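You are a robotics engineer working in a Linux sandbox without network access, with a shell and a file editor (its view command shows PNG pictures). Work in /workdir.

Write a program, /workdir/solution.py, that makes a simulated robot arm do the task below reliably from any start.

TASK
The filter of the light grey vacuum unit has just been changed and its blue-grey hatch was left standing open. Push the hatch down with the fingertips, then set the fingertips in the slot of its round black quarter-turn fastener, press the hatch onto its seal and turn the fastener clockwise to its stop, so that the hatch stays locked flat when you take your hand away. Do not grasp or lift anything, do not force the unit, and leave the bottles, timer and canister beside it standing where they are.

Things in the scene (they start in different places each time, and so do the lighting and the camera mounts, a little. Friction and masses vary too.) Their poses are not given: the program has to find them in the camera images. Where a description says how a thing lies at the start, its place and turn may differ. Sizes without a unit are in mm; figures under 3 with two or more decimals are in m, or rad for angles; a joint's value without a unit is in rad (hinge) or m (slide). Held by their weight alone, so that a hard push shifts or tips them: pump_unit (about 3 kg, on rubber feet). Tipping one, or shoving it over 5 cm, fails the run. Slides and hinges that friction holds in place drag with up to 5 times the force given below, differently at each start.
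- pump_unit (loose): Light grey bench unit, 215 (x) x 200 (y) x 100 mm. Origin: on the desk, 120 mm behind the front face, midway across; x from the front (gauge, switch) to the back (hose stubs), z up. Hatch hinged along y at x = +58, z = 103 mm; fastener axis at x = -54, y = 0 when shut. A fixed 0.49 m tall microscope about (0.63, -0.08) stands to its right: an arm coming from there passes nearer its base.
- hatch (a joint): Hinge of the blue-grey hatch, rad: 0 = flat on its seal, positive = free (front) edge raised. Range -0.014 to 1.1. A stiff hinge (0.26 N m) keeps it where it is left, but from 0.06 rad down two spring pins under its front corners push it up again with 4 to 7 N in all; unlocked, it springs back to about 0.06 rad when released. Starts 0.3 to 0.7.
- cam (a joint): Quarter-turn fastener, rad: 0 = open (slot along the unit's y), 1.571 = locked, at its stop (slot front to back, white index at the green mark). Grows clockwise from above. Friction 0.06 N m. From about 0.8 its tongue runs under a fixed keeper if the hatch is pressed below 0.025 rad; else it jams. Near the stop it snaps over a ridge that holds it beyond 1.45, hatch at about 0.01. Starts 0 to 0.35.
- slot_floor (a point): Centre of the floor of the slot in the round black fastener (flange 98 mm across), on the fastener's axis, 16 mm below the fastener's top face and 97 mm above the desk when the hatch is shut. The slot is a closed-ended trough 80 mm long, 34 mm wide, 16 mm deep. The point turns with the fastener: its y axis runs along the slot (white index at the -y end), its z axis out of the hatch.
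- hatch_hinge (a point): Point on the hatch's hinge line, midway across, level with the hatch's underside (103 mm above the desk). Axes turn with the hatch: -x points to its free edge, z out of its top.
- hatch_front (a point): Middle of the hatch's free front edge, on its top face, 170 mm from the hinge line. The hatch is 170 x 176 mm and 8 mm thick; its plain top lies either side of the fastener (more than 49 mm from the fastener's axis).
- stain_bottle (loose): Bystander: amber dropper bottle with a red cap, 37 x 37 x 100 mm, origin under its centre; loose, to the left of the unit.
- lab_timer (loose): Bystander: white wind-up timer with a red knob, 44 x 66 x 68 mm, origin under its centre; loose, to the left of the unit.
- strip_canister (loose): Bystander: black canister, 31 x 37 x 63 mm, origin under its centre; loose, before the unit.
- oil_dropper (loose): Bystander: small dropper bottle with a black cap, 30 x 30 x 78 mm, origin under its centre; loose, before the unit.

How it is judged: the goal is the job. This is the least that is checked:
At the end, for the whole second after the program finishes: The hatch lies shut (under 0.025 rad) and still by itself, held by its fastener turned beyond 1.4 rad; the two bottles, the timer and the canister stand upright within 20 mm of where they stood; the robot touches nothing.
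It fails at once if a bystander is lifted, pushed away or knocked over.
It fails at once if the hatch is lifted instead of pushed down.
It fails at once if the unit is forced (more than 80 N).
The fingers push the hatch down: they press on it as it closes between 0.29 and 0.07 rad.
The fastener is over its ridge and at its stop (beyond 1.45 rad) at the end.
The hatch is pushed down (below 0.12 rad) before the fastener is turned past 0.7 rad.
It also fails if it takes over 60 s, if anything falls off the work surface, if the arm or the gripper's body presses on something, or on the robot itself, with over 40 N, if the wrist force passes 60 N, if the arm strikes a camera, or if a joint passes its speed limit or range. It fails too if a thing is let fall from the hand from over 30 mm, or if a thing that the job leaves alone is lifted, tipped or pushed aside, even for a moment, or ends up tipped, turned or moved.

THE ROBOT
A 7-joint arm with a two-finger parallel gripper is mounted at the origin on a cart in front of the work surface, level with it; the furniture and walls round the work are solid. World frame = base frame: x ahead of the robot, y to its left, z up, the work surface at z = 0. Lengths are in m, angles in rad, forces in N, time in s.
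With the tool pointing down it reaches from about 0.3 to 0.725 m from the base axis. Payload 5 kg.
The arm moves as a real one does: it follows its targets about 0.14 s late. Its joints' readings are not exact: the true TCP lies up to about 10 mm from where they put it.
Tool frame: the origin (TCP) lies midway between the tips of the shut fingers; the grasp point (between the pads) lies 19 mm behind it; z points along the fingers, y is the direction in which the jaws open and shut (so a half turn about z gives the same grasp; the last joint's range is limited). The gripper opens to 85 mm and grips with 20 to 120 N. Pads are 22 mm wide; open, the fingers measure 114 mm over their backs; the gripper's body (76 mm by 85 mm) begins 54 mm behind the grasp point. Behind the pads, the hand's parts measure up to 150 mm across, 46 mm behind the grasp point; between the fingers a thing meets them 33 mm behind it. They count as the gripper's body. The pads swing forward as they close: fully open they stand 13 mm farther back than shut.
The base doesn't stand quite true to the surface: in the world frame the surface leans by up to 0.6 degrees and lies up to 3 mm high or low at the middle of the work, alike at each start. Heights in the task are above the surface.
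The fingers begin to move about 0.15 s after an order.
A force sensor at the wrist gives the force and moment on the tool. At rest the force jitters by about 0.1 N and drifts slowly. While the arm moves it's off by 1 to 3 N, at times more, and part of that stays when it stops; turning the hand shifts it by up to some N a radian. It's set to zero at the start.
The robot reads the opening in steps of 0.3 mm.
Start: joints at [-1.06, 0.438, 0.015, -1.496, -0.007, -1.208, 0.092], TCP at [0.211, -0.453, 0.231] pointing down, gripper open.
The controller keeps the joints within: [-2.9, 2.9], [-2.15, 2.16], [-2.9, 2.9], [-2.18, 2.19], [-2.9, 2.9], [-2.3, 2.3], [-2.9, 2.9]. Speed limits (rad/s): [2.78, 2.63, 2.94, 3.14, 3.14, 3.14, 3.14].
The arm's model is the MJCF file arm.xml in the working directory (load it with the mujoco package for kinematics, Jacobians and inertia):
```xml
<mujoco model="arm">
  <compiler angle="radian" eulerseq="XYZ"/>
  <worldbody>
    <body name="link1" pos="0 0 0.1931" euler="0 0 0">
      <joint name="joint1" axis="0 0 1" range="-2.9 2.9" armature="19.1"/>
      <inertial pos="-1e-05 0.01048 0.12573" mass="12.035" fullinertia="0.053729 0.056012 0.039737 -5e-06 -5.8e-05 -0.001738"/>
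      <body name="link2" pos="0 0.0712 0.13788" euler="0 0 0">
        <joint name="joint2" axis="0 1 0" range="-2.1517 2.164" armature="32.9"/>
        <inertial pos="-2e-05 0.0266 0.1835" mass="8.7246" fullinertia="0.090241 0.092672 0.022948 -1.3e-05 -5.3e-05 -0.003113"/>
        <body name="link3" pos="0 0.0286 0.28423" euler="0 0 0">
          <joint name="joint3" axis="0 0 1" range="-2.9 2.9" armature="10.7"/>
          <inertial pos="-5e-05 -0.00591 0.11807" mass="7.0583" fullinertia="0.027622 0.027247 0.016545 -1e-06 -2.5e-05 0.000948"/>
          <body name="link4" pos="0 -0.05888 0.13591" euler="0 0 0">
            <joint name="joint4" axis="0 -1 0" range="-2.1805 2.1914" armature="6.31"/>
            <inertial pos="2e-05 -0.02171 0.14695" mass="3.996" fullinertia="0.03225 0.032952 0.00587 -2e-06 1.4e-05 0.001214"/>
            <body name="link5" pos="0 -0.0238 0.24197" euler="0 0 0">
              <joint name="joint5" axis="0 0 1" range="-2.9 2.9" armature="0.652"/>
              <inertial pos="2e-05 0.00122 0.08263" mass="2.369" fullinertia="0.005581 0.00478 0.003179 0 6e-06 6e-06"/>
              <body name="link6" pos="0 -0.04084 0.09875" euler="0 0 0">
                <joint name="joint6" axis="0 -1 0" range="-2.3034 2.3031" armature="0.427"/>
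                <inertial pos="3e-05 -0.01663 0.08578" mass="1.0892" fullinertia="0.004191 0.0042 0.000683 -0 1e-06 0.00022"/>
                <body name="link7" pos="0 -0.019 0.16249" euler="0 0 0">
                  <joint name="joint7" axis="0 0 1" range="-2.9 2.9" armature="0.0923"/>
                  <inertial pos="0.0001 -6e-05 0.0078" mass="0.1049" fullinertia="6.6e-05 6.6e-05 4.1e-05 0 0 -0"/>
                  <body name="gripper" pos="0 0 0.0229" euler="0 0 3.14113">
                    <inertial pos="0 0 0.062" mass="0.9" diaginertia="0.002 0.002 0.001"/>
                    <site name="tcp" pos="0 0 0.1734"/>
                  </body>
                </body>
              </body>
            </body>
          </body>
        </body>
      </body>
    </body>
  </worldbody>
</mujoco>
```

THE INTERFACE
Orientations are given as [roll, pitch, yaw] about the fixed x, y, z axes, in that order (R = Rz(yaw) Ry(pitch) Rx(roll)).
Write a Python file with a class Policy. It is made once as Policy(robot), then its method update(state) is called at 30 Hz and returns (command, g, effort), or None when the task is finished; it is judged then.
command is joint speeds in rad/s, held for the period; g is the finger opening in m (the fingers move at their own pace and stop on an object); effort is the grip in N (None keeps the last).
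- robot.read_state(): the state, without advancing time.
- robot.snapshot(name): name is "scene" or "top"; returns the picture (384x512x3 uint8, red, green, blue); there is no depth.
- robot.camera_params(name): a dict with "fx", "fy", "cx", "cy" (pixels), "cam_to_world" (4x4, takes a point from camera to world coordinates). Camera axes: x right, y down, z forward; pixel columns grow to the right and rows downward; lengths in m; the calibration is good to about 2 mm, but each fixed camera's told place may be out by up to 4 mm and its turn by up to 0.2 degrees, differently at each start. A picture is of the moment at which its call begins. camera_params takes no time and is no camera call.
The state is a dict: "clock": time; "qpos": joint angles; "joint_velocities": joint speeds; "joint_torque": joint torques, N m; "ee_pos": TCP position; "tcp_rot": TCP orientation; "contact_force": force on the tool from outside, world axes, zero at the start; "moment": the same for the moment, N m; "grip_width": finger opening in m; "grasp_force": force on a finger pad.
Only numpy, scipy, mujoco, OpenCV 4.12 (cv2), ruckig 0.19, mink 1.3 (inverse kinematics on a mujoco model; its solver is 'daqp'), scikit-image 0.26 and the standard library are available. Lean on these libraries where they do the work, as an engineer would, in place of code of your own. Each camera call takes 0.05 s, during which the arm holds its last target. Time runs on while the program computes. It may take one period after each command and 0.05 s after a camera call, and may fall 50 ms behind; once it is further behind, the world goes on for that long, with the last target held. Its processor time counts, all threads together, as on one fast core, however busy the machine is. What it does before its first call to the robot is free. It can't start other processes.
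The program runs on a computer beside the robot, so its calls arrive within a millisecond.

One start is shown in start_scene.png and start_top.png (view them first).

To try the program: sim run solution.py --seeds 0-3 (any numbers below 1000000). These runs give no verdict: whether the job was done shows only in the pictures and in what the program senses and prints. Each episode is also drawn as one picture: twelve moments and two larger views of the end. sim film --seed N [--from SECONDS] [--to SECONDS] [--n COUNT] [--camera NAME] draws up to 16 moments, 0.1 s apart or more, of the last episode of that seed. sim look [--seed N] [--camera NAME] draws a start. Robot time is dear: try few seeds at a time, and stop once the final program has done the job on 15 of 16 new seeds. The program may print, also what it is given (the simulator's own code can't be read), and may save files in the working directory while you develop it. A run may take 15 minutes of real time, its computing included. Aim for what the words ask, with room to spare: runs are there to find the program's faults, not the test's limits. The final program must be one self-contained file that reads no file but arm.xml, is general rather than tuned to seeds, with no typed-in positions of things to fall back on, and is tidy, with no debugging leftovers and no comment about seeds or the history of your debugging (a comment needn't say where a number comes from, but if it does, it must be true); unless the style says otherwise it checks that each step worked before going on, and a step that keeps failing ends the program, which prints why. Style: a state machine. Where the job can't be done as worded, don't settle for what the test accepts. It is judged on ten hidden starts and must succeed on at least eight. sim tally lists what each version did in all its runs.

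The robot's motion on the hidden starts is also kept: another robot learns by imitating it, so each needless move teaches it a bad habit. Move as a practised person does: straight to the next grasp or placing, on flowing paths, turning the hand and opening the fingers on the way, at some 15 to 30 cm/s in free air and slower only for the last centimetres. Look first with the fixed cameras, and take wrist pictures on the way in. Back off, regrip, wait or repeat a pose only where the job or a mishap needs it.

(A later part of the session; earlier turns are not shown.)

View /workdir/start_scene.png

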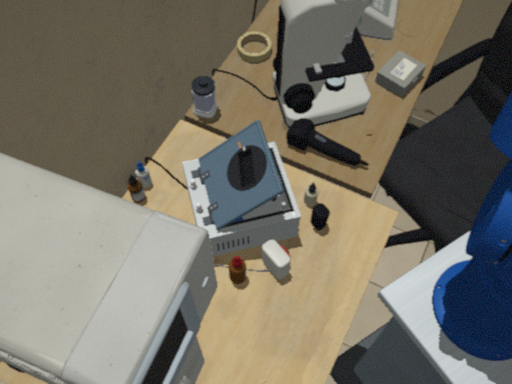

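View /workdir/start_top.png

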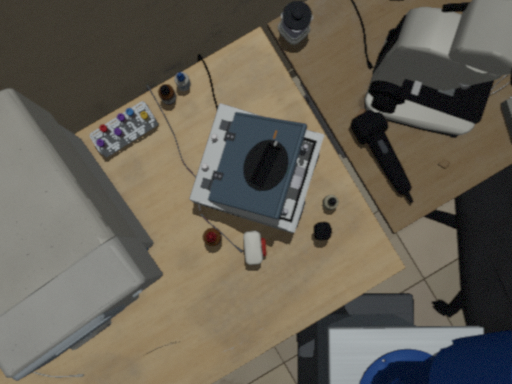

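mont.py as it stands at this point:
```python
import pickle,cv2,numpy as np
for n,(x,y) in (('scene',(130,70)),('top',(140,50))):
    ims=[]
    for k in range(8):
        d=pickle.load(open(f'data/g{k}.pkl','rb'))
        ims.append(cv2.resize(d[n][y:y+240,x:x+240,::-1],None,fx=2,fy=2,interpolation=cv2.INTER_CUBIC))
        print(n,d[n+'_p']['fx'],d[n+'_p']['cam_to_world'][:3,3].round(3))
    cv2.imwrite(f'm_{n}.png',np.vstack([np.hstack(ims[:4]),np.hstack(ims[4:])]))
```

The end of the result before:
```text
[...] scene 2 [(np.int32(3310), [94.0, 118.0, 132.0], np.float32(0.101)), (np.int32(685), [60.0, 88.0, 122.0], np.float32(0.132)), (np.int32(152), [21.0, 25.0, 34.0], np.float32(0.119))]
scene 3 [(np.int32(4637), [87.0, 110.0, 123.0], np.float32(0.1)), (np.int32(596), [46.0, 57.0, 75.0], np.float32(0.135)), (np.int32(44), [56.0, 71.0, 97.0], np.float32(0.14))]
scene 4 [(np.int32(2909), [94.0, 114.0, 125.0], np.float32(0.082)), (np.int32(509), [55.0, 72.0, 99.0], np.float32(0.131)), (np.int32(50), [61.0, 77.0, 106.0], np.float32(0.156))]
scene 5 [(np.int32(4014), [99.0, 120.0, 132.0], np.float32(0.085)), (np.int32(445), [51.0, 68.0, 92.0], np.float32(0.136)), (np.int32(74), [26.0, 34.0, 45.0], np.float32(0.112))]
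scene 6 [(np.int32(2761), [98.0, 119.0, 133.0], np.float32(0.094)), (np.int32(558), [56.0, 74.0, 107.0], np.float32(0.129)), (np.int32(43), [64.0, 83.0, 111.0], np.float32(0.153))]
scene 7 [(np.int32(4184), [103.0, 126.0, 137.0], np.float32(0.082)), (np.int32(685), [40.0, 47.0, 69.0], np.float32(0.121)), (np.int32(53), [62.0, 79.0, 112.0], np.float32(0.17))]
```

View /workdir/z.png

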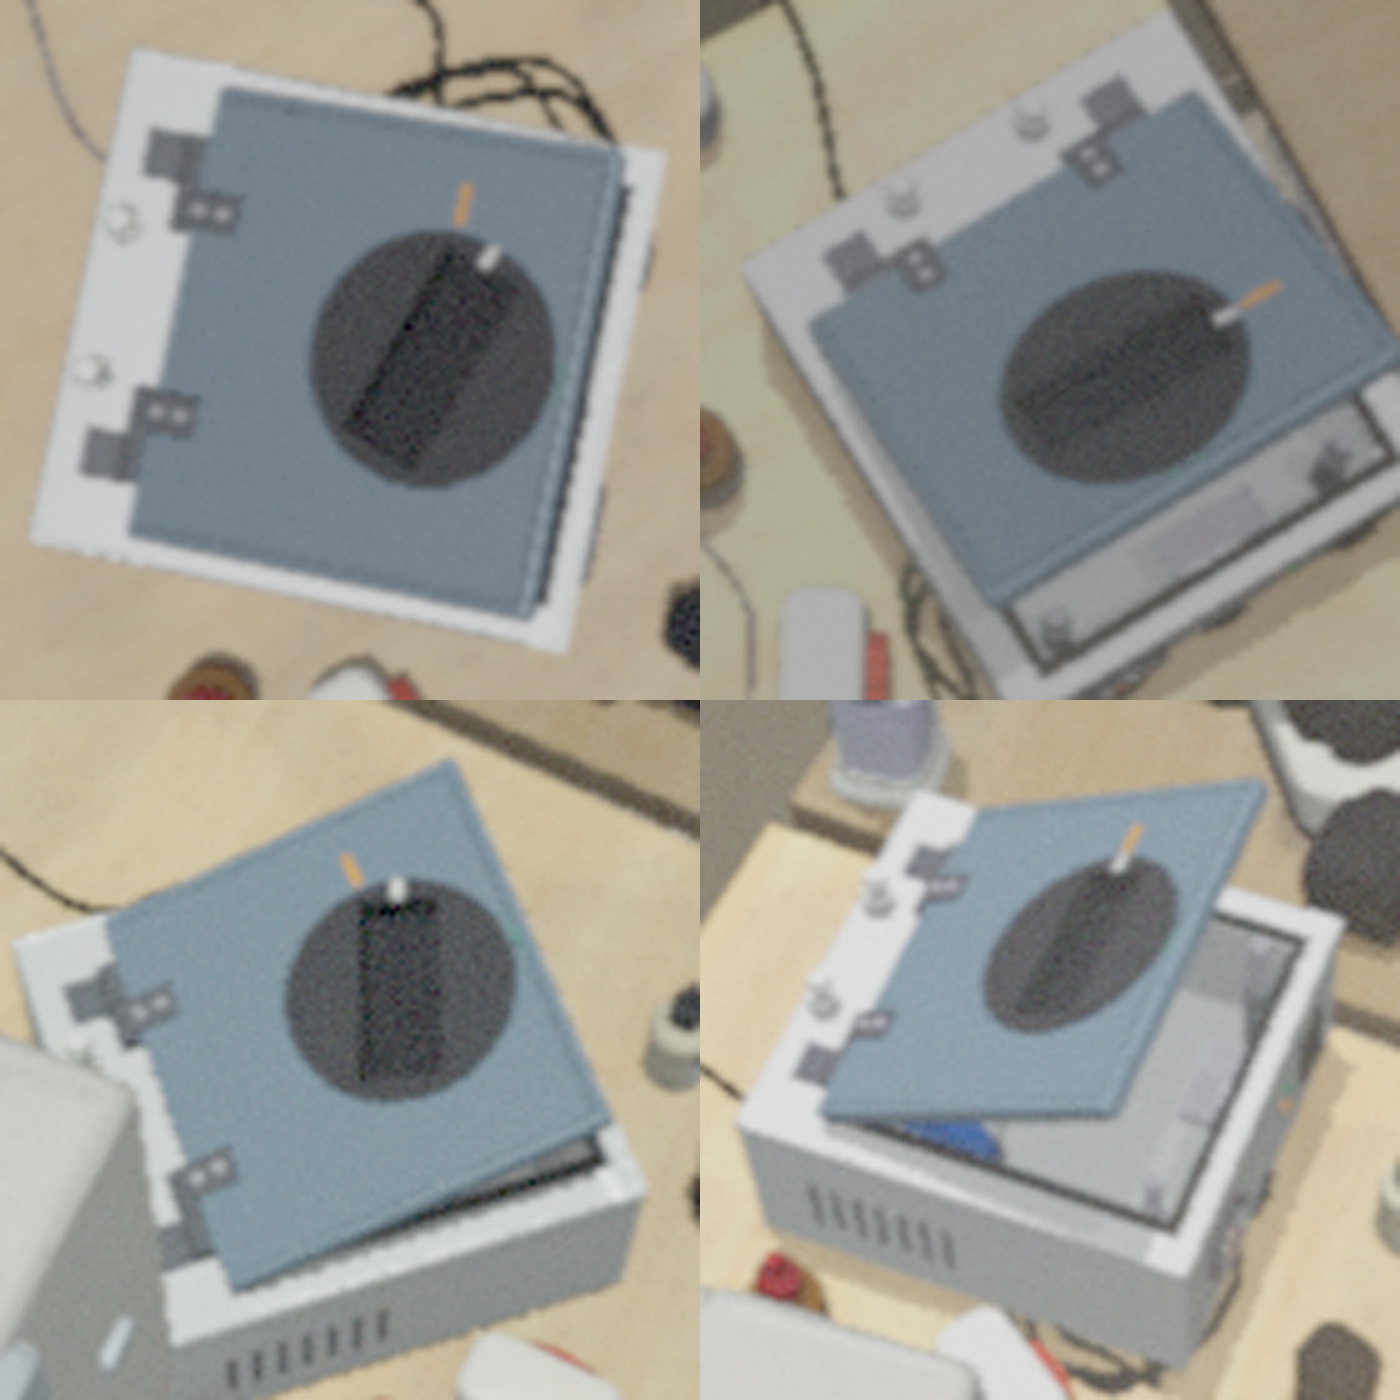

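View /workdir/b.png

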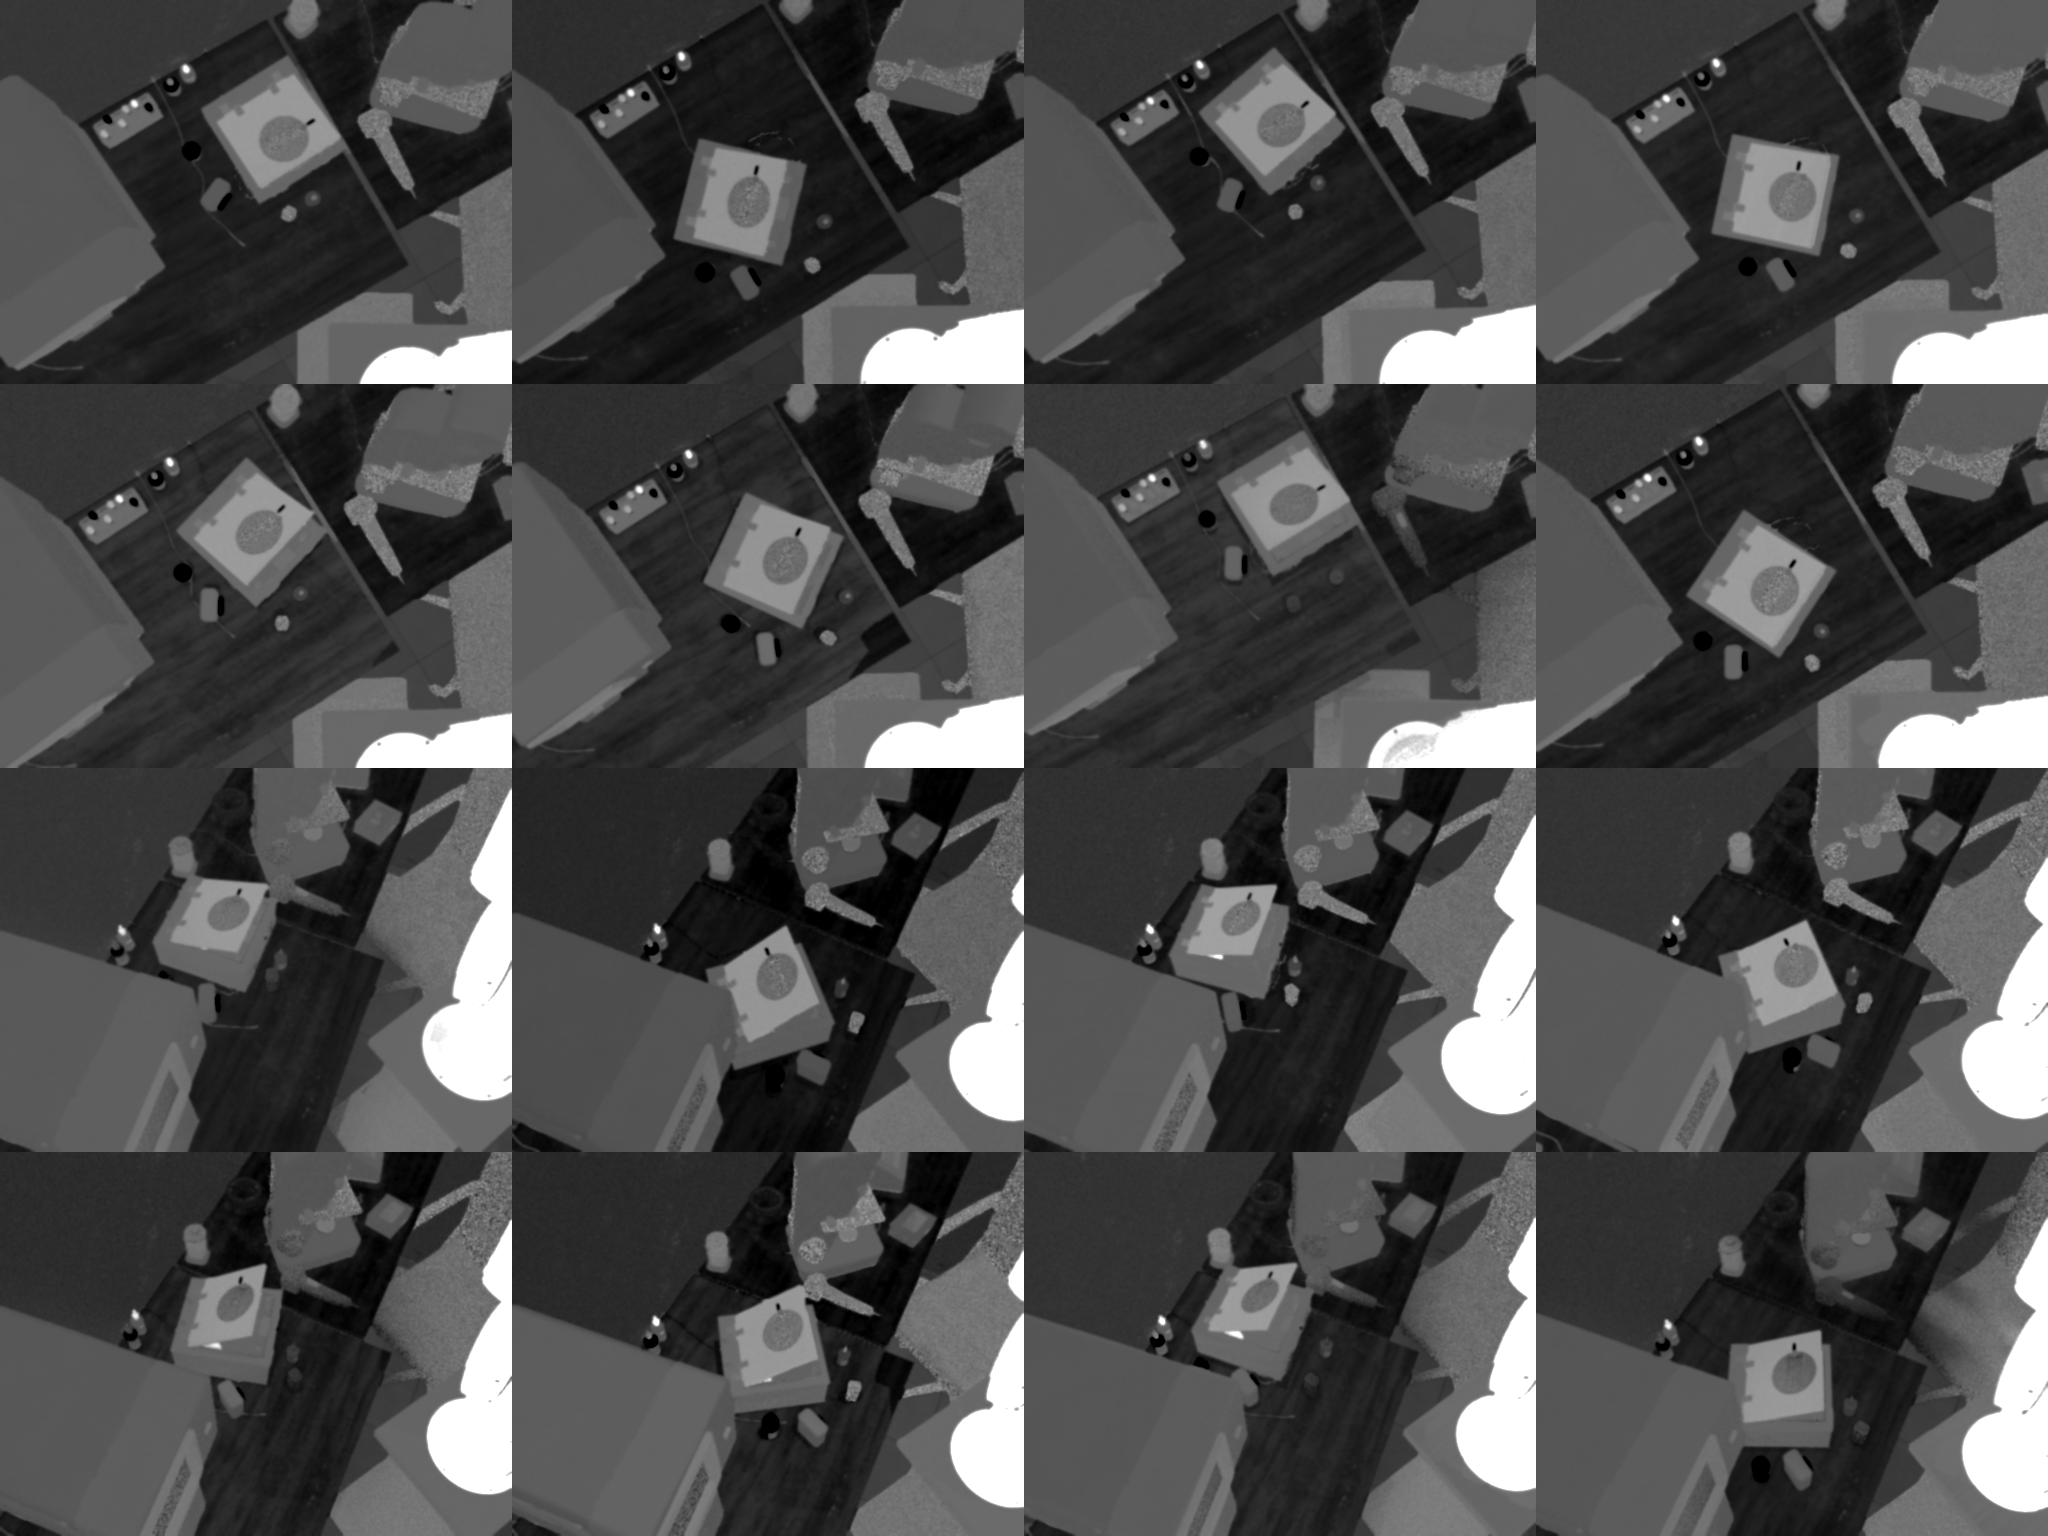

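```bash
cd /workdir; cat > vis.py <<'E'
import cv2
import numpy as np
from scipy.ndimage import map_coordinates
from scipy.optimize import least_squares

# The unit, in its own frame.
HINGE = np.array([0.058, 0.0, 0.103])
HATCH_LENGTH, HATCH_WIDTH, HATCH_THICKNESS = 0.170, 0.176, 0.008
# The fastener, in the hatch's frame (origin on the hinge line).
FASTENER_X, FLANGE_Z, FLANGE_RADIUS, SLOT_DEPTH = -0.112, 0.010, 0.049, 0.016
INDEX_RADIUS = 0.045


def rot_y(a):
    c, s = np.cos(a), np.sin(a)
    return np.array([[c, 0, s], [0, 1, 0], [-s, 0, c]])


def rot_z(a):
    c, s = np.cos(a), np.sin(a)
    return np.array([[c, -s, 0], [s, c, 0], [0, 0, 1]])


class Unit:
    """Where the unit stands."""

    def __init__(self, origin, yaw):
        self.origin, self.yaw = np.array(origin, float), yaw

    def on_hatch(self, points, angle):
        """World position of points given in the frame of the hatch opened by `angle`."""
        return (np.asarray(points) @ rot_y(angle).T + HINGE) @ rot_z(self.yaw).T + self.origin


def fastener_ring(radius, turns):
    """Points on the flange, in the hatch's frame, where the index stands after `turns`."""
    return np.stack([FASTENER_X - radius * np.sin(turns), -radius * np.cos(turns),
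                     np.full(len(turns), FLANGE_Z)], axis=1)


class View:
    """One picture with its camera model."""

    def __init__(self, robot, name):
        self.rgb = robot.snapshot(name).astype(np.float32)
        params = robot.camera_params(name)
        pose = np.asarray(params["cam_to_world"])
        self.rot, self.eye = pose[:3, :3], pose[:3, 3]
        self.focal = np.array([params["fx"], params["fy"]])
        self.centre = np.array([params["cx"], params["cy"]])
        smooth = cv2.GaussianBlur(self.rgb, (0, 0), 0.7)
        self.grey = smooth.mean(axis=2)
        self.blue = (smooth[..., 2] - smooth[..., 0]) / (3 * self.grey + 30)
        self.mask = (self.blue > 0.05) & (smooth[..., 2] < 1.35 * smooth[..., 1]) & (self.grey > 45)

    def project(self, points):
        local = (points - self.eye) @ self.rot
        return local[..., :2] / local[..., 2:] * self.focal + self.centre

    def at_height(self, pixels, z):
        flat = (np.asarray(pixels, float) - self.centre) / self.focal
        rays = np.concatenate([flat, np.ones_like(flat[..., :1])], axis=-1) @ self.rot.T
        return self.eye + rays * (z - self.eye[2]) / rays[..., 2:]


def sample(image, pixels):
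    return map_coordinates(image, [pixels[..., 1], pixels[..., 0]], order=1, mode="nearest")


def rough_hatch(view):
    """First guess of the unit from the largest blue-grey patch and the black disc in it."""
    count, labels, stats, _ = cv2.connectedComponentsWithStats(view.mask.astype(np.uint8))
    if count < 2:
        return None
    patch = labels == 1 + np.argmax(stats[1:, cv2.CC_STAT_AREA])
    hull = cv2.convexHull(cv2.findNonZero(patch.astype(np.uint8)))
    inside = cv2.fillConvexPoly(np.zeros(patch.shape, np.uint8), hull, 1) > 0
    dark = inside & (view.grey < 0.7 * np.median(view.grey[patch]))
    dark = cv2.morphologyEx(dark.astype(np.uint8), cv2.MORPH_OPEN, np.ones((11, 11), np.uint8))
    if not dark.any():
        return None
    angle = 0.5
    height = HINGE[2] - FASTENER_X * np.sin(angle)
    disc = view.at_height(cv2.findNonZero(dark)[:, 0].mean(axis=0), height)
    outline = view.at_height(hull[:, 0], height)[:, :2]
    middle, _, degrees = cv2.minAreaRect(outline.astype(np.float32))
    yaws = np.radians(degrees) + np.arange(4) * np.pi / 2
    backward = middle - disc[:2]
    yaw = yaws[np.argmax(np.cos(yaws) * backward[0] + np.sin(yaws) * backward[1])]
    origin = disc - Unit([0, 0, 0], yaw).on_hatch([FASTENER_X, 0, FLANGE_Z], angle)
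    return Unit([origin[0], origin[1], 0], yaw), angle


def hatch_edges(view, unit, angle):
    """Points on the hatch's outline as this camera sees it, and on the flange's rim.

    Returns the points and the directions leading off the blue paint, both in the hatch's
    frame, and which of them belong to the rim."""
    eye = rot_y(angle).T @ (rot_z(unit.yaw).T @ (view.eye - unit.origin) - HINGE)
    half = HATCH_WIDTH / 2
    corners = np.array([[0, half, 0], [-HATCH_LENGTH, half, 0], [-HATCH_LENGTH, -half, 0], [0, -half, 0]])
    points, outward = [], []
    for a, b in zip(corners, np.roll(corners, -1, axis=0)):
        normal = np.cross(b - a, [0, 0, 1]) / np.linalg.norm(b - a)
        side_seen = normal @ (eye - a) > 0
        edge = np.linspace(a, b, 26)[2:-2] + [0, 0, 0 if side_seen else HATCH_THICKNESS]
        points.append(edge)
        outward.append(np.tile(normal, (len(edge), 1)))
    turns = np.linspace(0, 2 * np.pi, 60, endpoint=False)
    rim = fastener_ring(FLANGE_RADIUS, turns)
    points.append(rim)
    outward.append((fastener_ring(0.0, turns) - rim) / FLANGE_RADIUS)
    points = np.vstack(points)
    return points, np.vstack(outward), np.arange(len(points)) >= len(points) - len(rim)


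def match_edges(view, unit, angle, shift, reach):
    """Look up to `reach` pixels across each model edge for the end of the blue paint."""
    points, outward, is_rim = hatch_edges(view, unit, angle)
    pixels = view.project(unit.on_hatch(points, angle))
    along = view.project(unit.on_hatch(points + 1e-3 * np.cross([0, 0, 1], outward), angle)) - pixels
    normals = along[:, ::-1] * [-1, 1] / np.linalg.norm(along, axis=1, keepdims=True)
    pixels = pixels + shift
    steps = np.arange(-reach, reach + 0.01, 0.25)
    lines = pixels[:, None] + steps[None, :, None] * normals[:, None]
    paint = view.project(unit.on_hatch(fastener_ring(0.07, np.linspace(-np.pi, 0, 20)), angle)) + shift
    paint_grey, paint_blue = np.median(sample(view.grey, paint)), np.median(sample(view.blue, paint))
    flange = view.project(unit.on_hatch(fastener_ring(0.04, np.arange(20.0)), angle)) + shift
    flange_grey = np.median(sample(view.grey, flange))
    level = np.where(is_rim[:, None], sample(view.grey, lines) - (paint_grey + flange_grey) / 2,
                     sample(view.blue, lines) - 0.45 * paint_blue)
    distance = np.where((level[:, :-1] > 0) & (level[:, 1:] <= 0), np.abs(steps[:-1]), np.inf)
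    rows = np.flatnonzero(np.isfinite(distance.min(axis=1)))
    cols = distance[rows].argmin(axis=1)
    before, after = level[rows, cols], level[rows, cols + 1]
    offsets = steps[cols] + 0.25 * before / (before - after)
    return points[rows], pixels[rows] + offsets[:, None] * normals[rows], normals[rows], len(rows) / len(points)


def fit_hatch(views, unit, angle):
    """Fit unit pose and hatch angle to the edges, allowing each picture a small shift."""
    x = np.r_[unit.origin, unit.yaw, angle, np.zeros(2 * len(views))]

    def residuals(x, matches):
        model = Unit(x[:3], x[3])
        errors = [((view.project(model.on_hatch(points, x[4])) + shift - found) * normals).sum(axis=1)
                  for view, shift, (points, found, normals, _) in zip(views, x[5:].reshape(-1, 2), matches)]
        return np.concatenate(errors + [x[5:] * 0.3, [x[2] / 0.006]])

    for reach in (14, 8, 4, 2.5):
        matches = [match_edges(view, Unit(x[:3], x[3]), x[4], shift, reach)
                   for view, shift in zip(views, x[5:].reshape(-1, 2))]
        x = least_squares(residuals, x, args=(matches,), loss="soft_l1", f_scale=0.7,
                          x_scale="jac", max_nfev=12).x
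    r=residuals(x,matches); print('  med',np.median(abs(r)).round(2),x.round(4),[round(m[3],2) for m in matches])
    return Unit(x[:3], x[3]), x[4], x[5:].reshape(-1, 2), min(match[3] for match in matches)


def read_index(view, unit, angle, shift):
    """The fastener's turn from its white index, and how much the index stands out."""
    turns = np.arange(-0.4, 2.0, 0.01)
    light = np.mean([sample(view.grey, view.project(unit.on_hatch(fastener_ring(r, turns), angle)) + shift)
                     for r in (INDEX_RADIUS - 0.003, INDEX_RADIUS)], axis=0)
    light -= np.median(light)
    weight = np.maximum(light - light.max() / 2, 0) * (np.abs(turns - turns[light.argmax()]) < 0.15)
    return weight @ turns / (weight.sum() + 1e-9), light.max()
E
cat > tv.py <<'E'
import pickle,time
from vis import *
class R:
    def __init__(s,d): s.d=d
    def snapshot(s,n): return s.d[n]
    def camera_params(s,n): return s.d[n+'_p']
if __name__=='__main__':
  ims=[]
  for k in range(8):
    r=R(pickle.load(open(f'data/g{k}.pkl','rb')))
    t=time.time()
    vs=[View(r,'top'),View(r,'scene')]
    u,a=rough_hatch(vs[0]); print(k,u.origin,u.yaw)
    u,a,sh,q=fit_hatch(vs,u,a)
    print('  ',[np.round(read_index(v,u,a,s),3) for v,s in zip(vs,sh)],time.time()-t, u.on_hatch([FASTENER_X,0,0],0))
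    for v,s in zip(vs,sh):
        p=v.project(u.on_hatch(hatch_edges(v,u,a)[0],a))+s
        o=(p.mean(0)-60).astype(int)
        im=cv2.resize(v.rgb[o[1]:o[1]+120,o[0]:o[0]+120,::-1].astype('u1'),None,fx=4,fy=4,interpolation=cv2.INTER_CUBIC)
        for x in (p-o+.5)*4-.5: cv2.circle(im,tuple(np.round(x).astype(int)),1,(0,0,255),-1)
        ims.append(im)
  cv2.imwrite('f.png',np.vstack([np.hstack(ims[i:i+4]) for i in (0,4,8,12)]))
  v=vs[0]
  print('microscope',v.at_height([[368,100],[470,130],[410,10]],0.05))
E
python tv.py
```

View /workdir/f.png

```text
0 [0.54163034 0.28556919 0.        ] 0.5679665733058282
  med 0.33 [ 5.4160e-01  2.9510e-01  5.0000e-04  5.6150e-01  3.5320e-01  3.3508e+00
 -4.7730e+00  2.1560e+00 -4.0120e-01] [0.96, 0.97]
   [array([2.0000e-02, 9.0051e+01]), array([2.2000e-02, 7.3844e+01])] 0.05181598663330078 [0.49590161 0.2663577  0.10350761]
1 [0.37221542 0.36849039 0.        ] 1.3106873804976749
  med 0.4 [ 3.7590e-01  3.5580e-01 -2.1000e-03  1.3050e+00  6.5050e-01 -1.7707e+00
  3.0333e+00  1.1990e-01  1.8267e+00] [0.97, 0.97]
   [array([ 0.08 , 74.466]), array([9.1000e-02, 9.1063e+01])] 0.0451352596282959 [0.36169274 0.30365898 0.10087554]
2 [0.55017379 0.32115002 0.        ] 0.6909665990429281
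  med 0.35 [ 5.4120e-01  3.3010e-01  2.4000e-03  6.8350e-01  4.8190e-01  4.2093e+00
 -5.2898e+00  2.2400e-01  1.6910e-01] [0.96, 0.91]
   [array([ 0.156, 93.854]), array([ 0.157, 91.565])] 0.03985238075256348 [0.4993641  0.29595732 0.10538596]
3 [0.3922509  0.33987016 0.        ] 1.3521197754726917
  med 0.38 [ 0.3951  0.348  -0.0029  1.3483  0.3635  0.6485 -0.0771 -1.8525  1.3424] [0.97, 0.97]
   [array([ 0.321, 83.914]), array([ 0.344, 98.885])] 0.04190802574157715 [0.3832048  0.29533313 0.10010613]
4 [0.52472355 0.3126909  0.        ] 0.7851650702230392
  med 0.34 [ 0.5168  0.3097 -0.0022  0.7811  0.6206  1.29   -0.526  -0.0049 -1.5633] [0.96, 0.92]
   [array([ 0.318, 81.544]), array([ 0.313, 69.065])] 0.041399478912353516 [0.4784089  0.27166607 0.10080868]
5 [0.44562421 0.30120391 0.        ] 1.1225920411309045
  med 0.32 [ 0.4431  0.2988 -0.0018  1.1177  0.5709  0.5195 -0.158  -0.9118 -0.8703] [0.97, 0.94]
   [array([ 0.082, 79.721]), array([7.4000e-02, 9.9867e+01])] 0.03800630569458008 [0.41947993 0.25026905 0.1012305 ]
6 [0.5592676  0.29152634 0.        ] 0.5787064361918453
  med 0.41 [ 0.5496  0.2963  0.007   0.5717  0.5892  4.1963 -1.1996  0.5314 -0.2997] [0.97, 0.93]
   [array([2.5000e-02, 6.0775e+01]), array([3.6000e-02, 7.5624e+01])] 0.040970802307128906 [0.50420715 0.26710734 0.10998505]
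7 [0.38262536 0.34443449 0.        ] 0.9719714396222112
  med 0.31 [ 3.8410e-01  3.4810e-01  9.0000e-04  9.6320e-01  4.3750e-01  4.8210e-01
 -9.7510e-01  5.0350e-01  3.2114e+00] [0.97, 0.95]
   [array([3.1000e-02, 7.7436e+01]), array([4.300e-02, 8.999e+01])] 0.04053211212158203 [0.35322554 0.30379344 0.10389939]
microscope [[ 0.57786011  0.04751995  0.05      ]
 [ 0.51451692 -0.15889064  0.05      ]
 [ 0.76179642 -0.04327462  0.05      ]]
```

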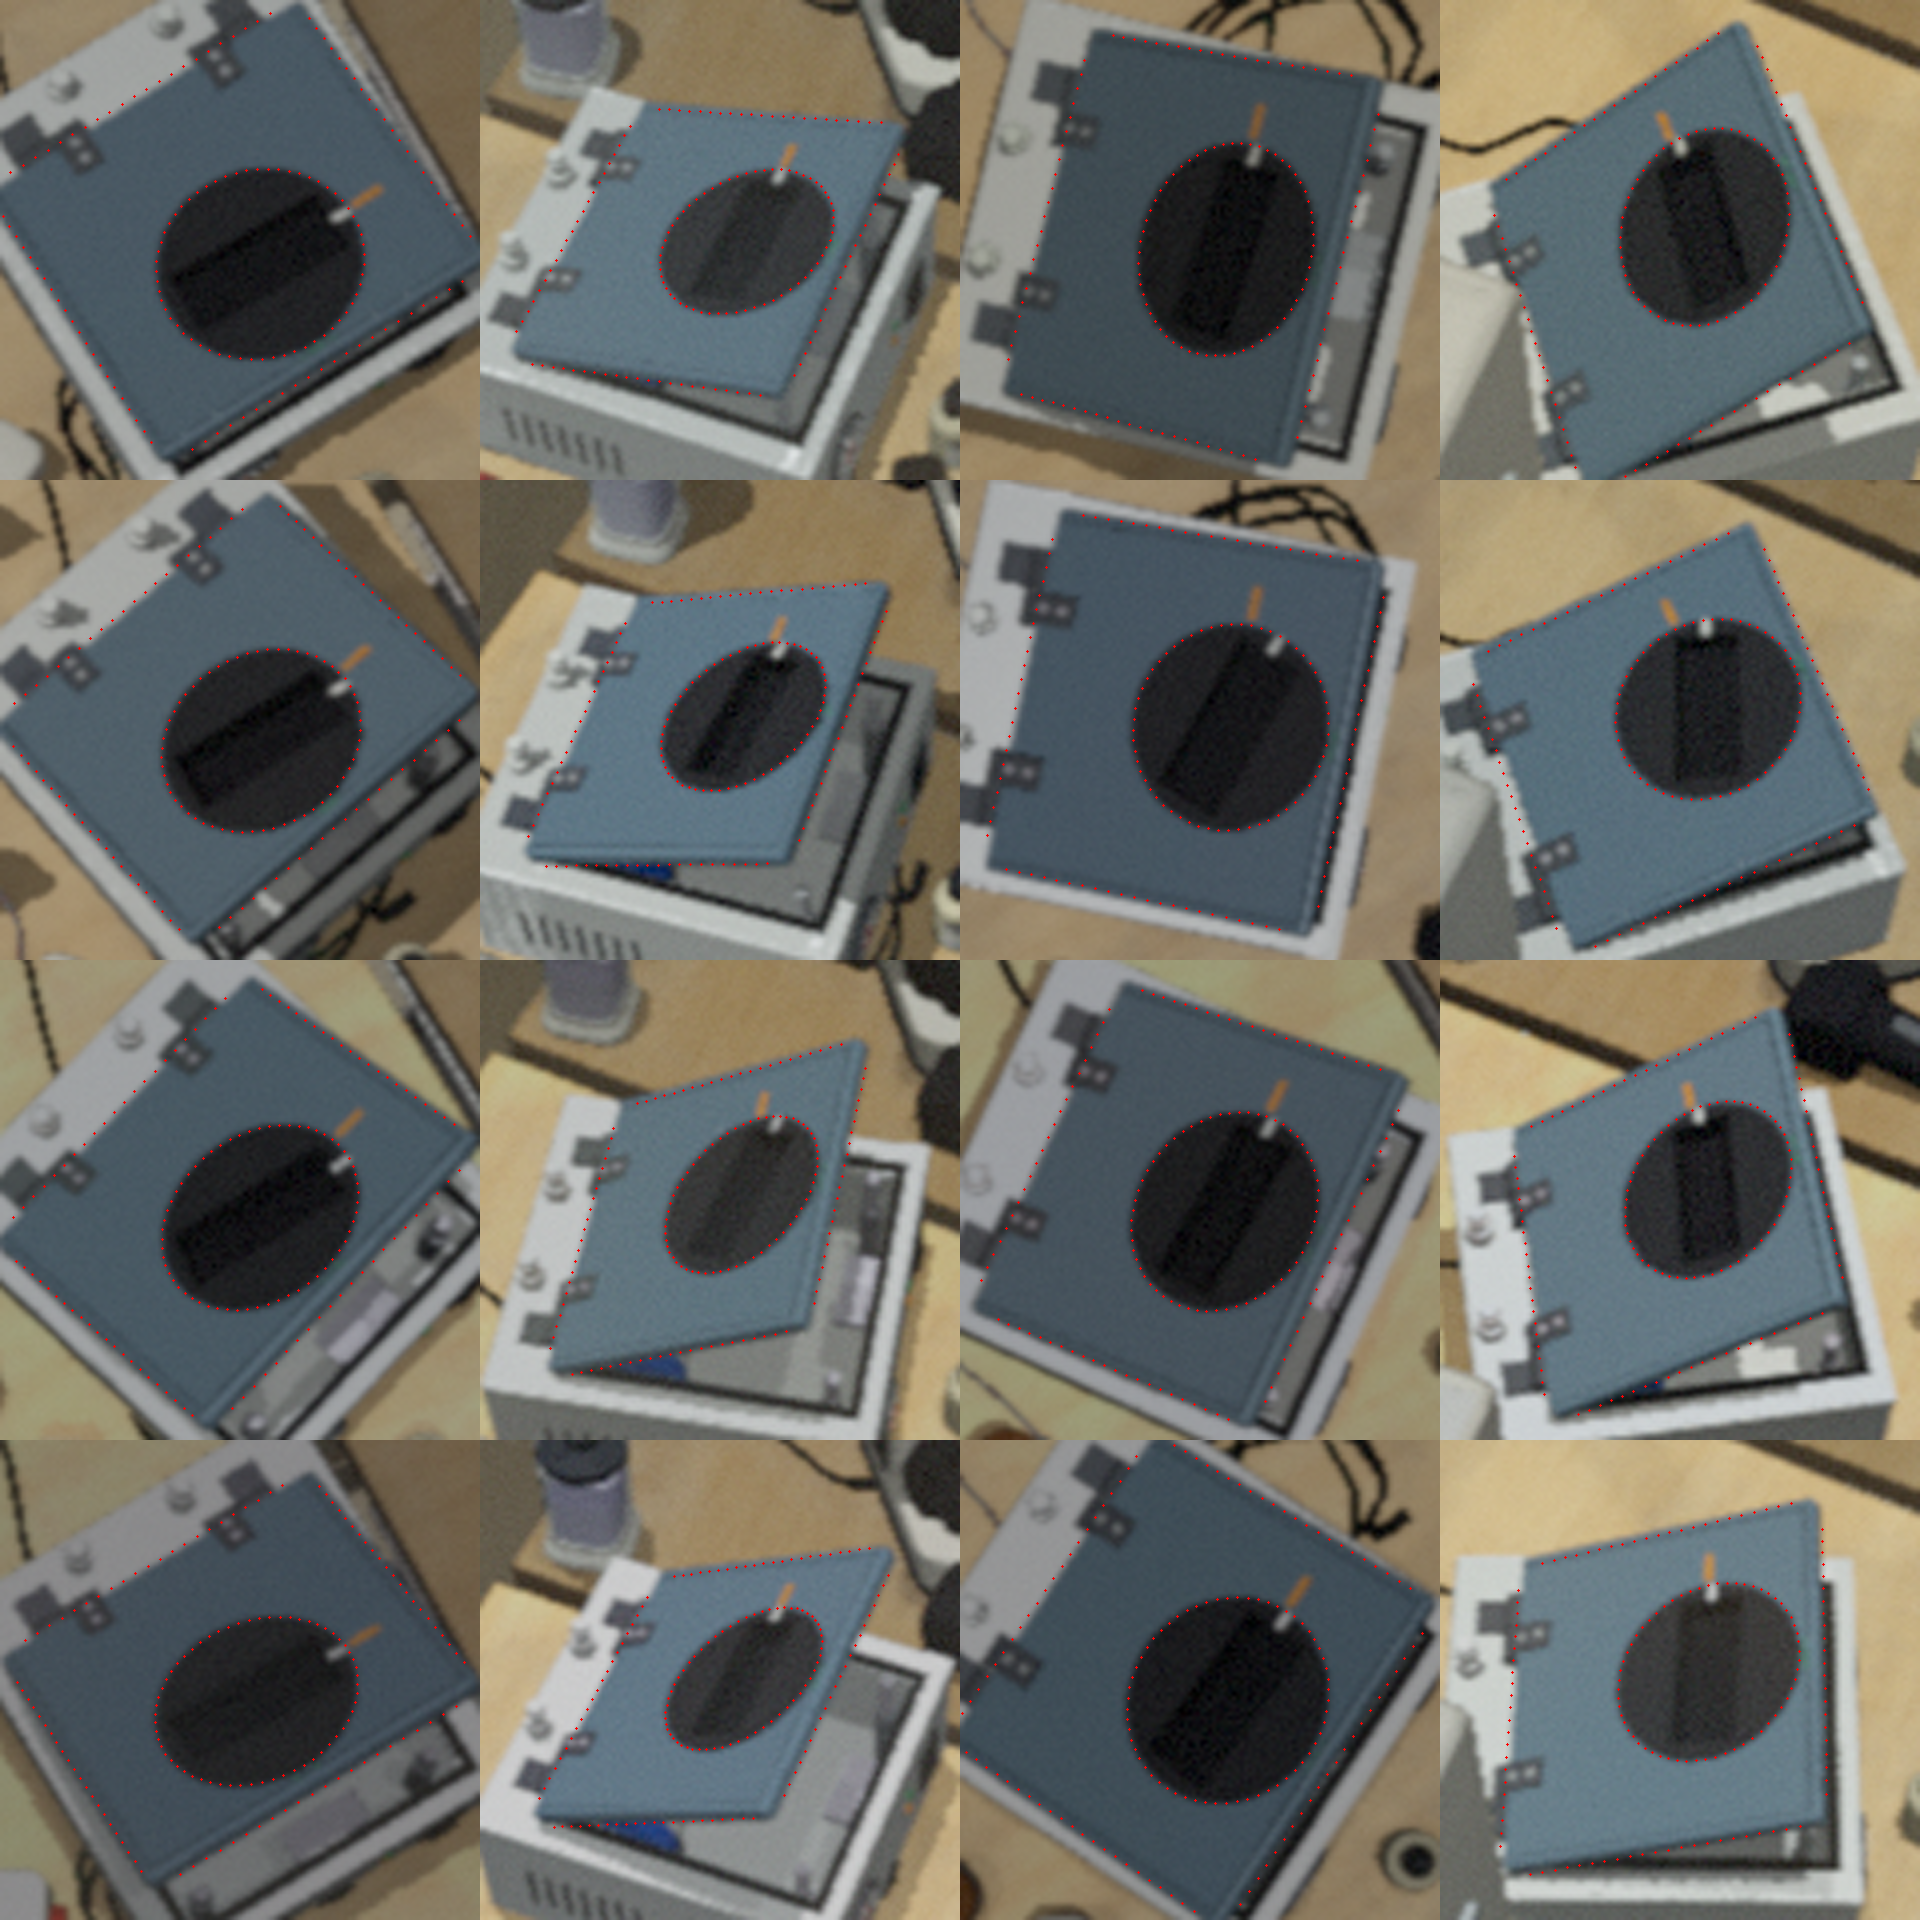

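```bash
cd /workdir; python - <<'E'
s=open('vis.py').read()
a=s.index('    def residuals(x, matches)'); b=s.index('def read_index')
s=s[:a]+'''    def misfit(x, matches):
        model = Unit(x[:3], x[3])
        return np.concatenate([
            ((view.project(model.on_hatch(points, x[4])) + shift - found) * normals).sum(axis=1)
            for view, shift, (points, found, normals, _) in zip(views, x[5:].reshape(-1, 2), matches)])

    def residuals(x, matches, weights):
        return np.r_[weights * misfit(x, matches), x[5:] / 1.5, x[2] / 0.002]

    for reach in (14, 10, 6, 4, 2.5, 2.5):
        matches = [match_edges(view, Unit(x[:3], x[3]), x[4], shift, reach)
                   for view, shift in zip(views, x[5:].reshape(-1, 2))]
        weights = 1 / np.hypot(1, misfit(x, matches) / (0.3 * reach))
        x = least_squares(residuals, x, args=(matches, weights), method="lm", ftol=1e-4).x
    r=misfit(x,matches); print('  med',np.median(abs(r)).round(2),x.round(4),[round(m[3],2) for m in matches])
    P=np.vstack([m[0] for m in matches]); cam=np.concatenate([np.full(len(m[0]),i) for i,m in enumerate(matches)])
    rim=P[:,2]>.009
    for c in (0,1): print('     ',[np.median(r[m&(cam==c)]).round(2).item() for m in (P[:,0]==0,P[:,0]==-.17,P[:,1]==.088,P[:,1]==-.088,rim&(P[:,0]>-.08),rim&(P[:,0]<-.144),rim&(P[:,1]>.03),rim&(P[:,1]<-.03))])
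    return Unit(x[:3], x[3]), x[4], x[5:].reshape(-1, 2), min(match[3] for match in matches)


'''+s[b:]
open('vis.py','w').write(s)
E
sed -i '2a np.set_printoptions(suppress=True,linewidth=150)' tv.py; python tv.py
```

```text
0 [0.54163034 0.28556919 0.        ] 0.5679665733058282
  med 0.34 [ 0.5464  0.2904  0.0002  0.5629  0.3452  0.6857 -2.5266  1.42    1.8466] [0.96, 0.97]
      [1.54, 0.34, -0.37, -0.51, 0.1, 0.0, -0.18, -0.16]
      [0.49, 0.13, -0.23, -0.36, 0.2, 0.44, 0.38, -0.23]
   [array([ 0.023, 89.844]), array([ 0.024, 72.98 ])] 0.07084321975708008 [0.50069652 0.26155188 0.1031685 ]
1 [0.37221542 0.36849039 0.        ] 1.3106873804976749
  med 0.35 [ 0.3721  0.3581 -0.0006  1.3024  0.6523 -0.4557  0.9638  0.0798  0.1833] [0.97, 0.97]
      [0.92, 0.25, -0.47, -0.23, 0.39, 0.44, -0.22, 0.13]
      [1.09, 0.13, 0.47, 0.27, 0.17, 0.2, -0.12, -0.1]
   [array([ 0.077, 74.634]), array([ 0.088, 92.445])] 0.06657028198242188 [0.35779788 0.30601915 0.1023776 ]
2 [0.55017379 0.32115002 0.        ] 0.6909665990429281
  med 0.36 [ 0.5475  0.3257  0.0002  0.6853  0.4753  1.8048 -2.2742 -0.2069  2.3953] [0.96, 0.91]
      [0.88, 0.39, -0.4, -0.49, 0.2, 0.49, -0.1, 0.01]
      [0.63, 0.27, -0.35, -0.33, 0.17, 0.67, 0.23, -0.05]
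   [array([ 0.158, 92.92 ]), array([ 0.158, 91.05 ])] 0.06292176246643066 [0.50571582 0.29149052 0.10318991]
3 [0.3922509  0.33987016 0.        ] 1.3521197754726917
  med 0.32 [ 0.3951  0.35   -0.0006  1.3486  0.3537  1.3878 -0.1258 -1.2513  1.2706] [0.97, 0.96]
      [1.26, -0.09, -0.45, -0.39, 0.22, -0.17, -0.09, -0.13]
      [1.95, 0.95, -0.46, -0.11, -0.42, -0.08, -0.14, -0.03]
   [array([ 0.323, 83.79 ]), array([ 0.341, 99.697])] 0.06329202651977539 [0.38320713 0.29730487 0.10237973]
4 [0.52472355 0.3126909  0.        ] 0.7851650702230392
  med 0.32 [ 0.5177  0.3081 -0.0003  0.7795  0.621   0.4191  0.1583 -0.3324 -0.402 ] [0.96, 0.92]
      [0.78, 0.33, -0.26, 0.03, 0.26, 0.46, -0.36, 0.06]
      [0.58, 0.22, 0.18, -0.16, 0.19, 0.65, 0.41, -0.02]
   [array([ 0.317, 81.77 ]), array([ 0.31 , 69.046])] 0.06428742408752441 [0.47931927 0.27015542 0.10268791]
5 [0.44562421 0.30120391 0.        ] 1.1225920411309045
  med 0.29 [ 0.4441  0.2989 -0.0003  1.1168  0.5686  0.4558  0.3735 -0.6819 -0.2367] [0.97, 0.94]
      [0.9, 0.36, -0.24, 0.09, 0.2, 0.31, -0.33, -0.04]
      [0.69, -0.25, 0.29, -0.13, 0.37, -0.07, 0.1, -0.22]
   [array([ 0.082, 79.644]), array([ 0.072, 99.694])] 0.06331205368041992 [0.42038476 0.25041223 0.10268682]
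6 [0.5592676  0.29152634 0.        ] 0.5787064361918453
  med 0.4 [ 0.553   0.2912  0.0011  0.574   0.5837  1.2944 -0.226  -0.7935  0.1625] [0.97, 0.92]
      [0.9, 0.39, -0.58, -0.84, 0.26, 0.71, -0.01, 0.07]
      [0.47, 0.26, 0.07, -0.32, 0.25, 0.65, 0.47, -0.26]
   [array([ 0.03 , 59.908]), array([ 0.042, 73.438])] 0.06568074226379395 [0.5076552  0.26184636 0.10409852]
7 [0.38262536 0.34443449 0.        ] 0.9719714396222112
  med 0.28 [ 0.3831  0.3489 -0.0003  0.9628  0.431   0.7227 -1.6234  0.3977  2.2424] [0.97, 0.96]
      [1.08, -0.04, -0.53, -0.49, 0.27, -0.02, -0.08, -0.05]
      [1.38, 0.2, 0.07, -0.08, 0.22, 0.24, 0.11, -0.17]
   [array([ 0.031, 77.08 ]), array([ 0.042, 89.664])] 0.06340718269348145 [0.35228718 0.30456564 0.102737  ]
microscope [[ 0.57786011  0.04751995  0.05      ]
 [ 0.51451692 -0.15889064  0.05      ]
 [ 0.76179642 -0.04327462  0.05      ]]
```

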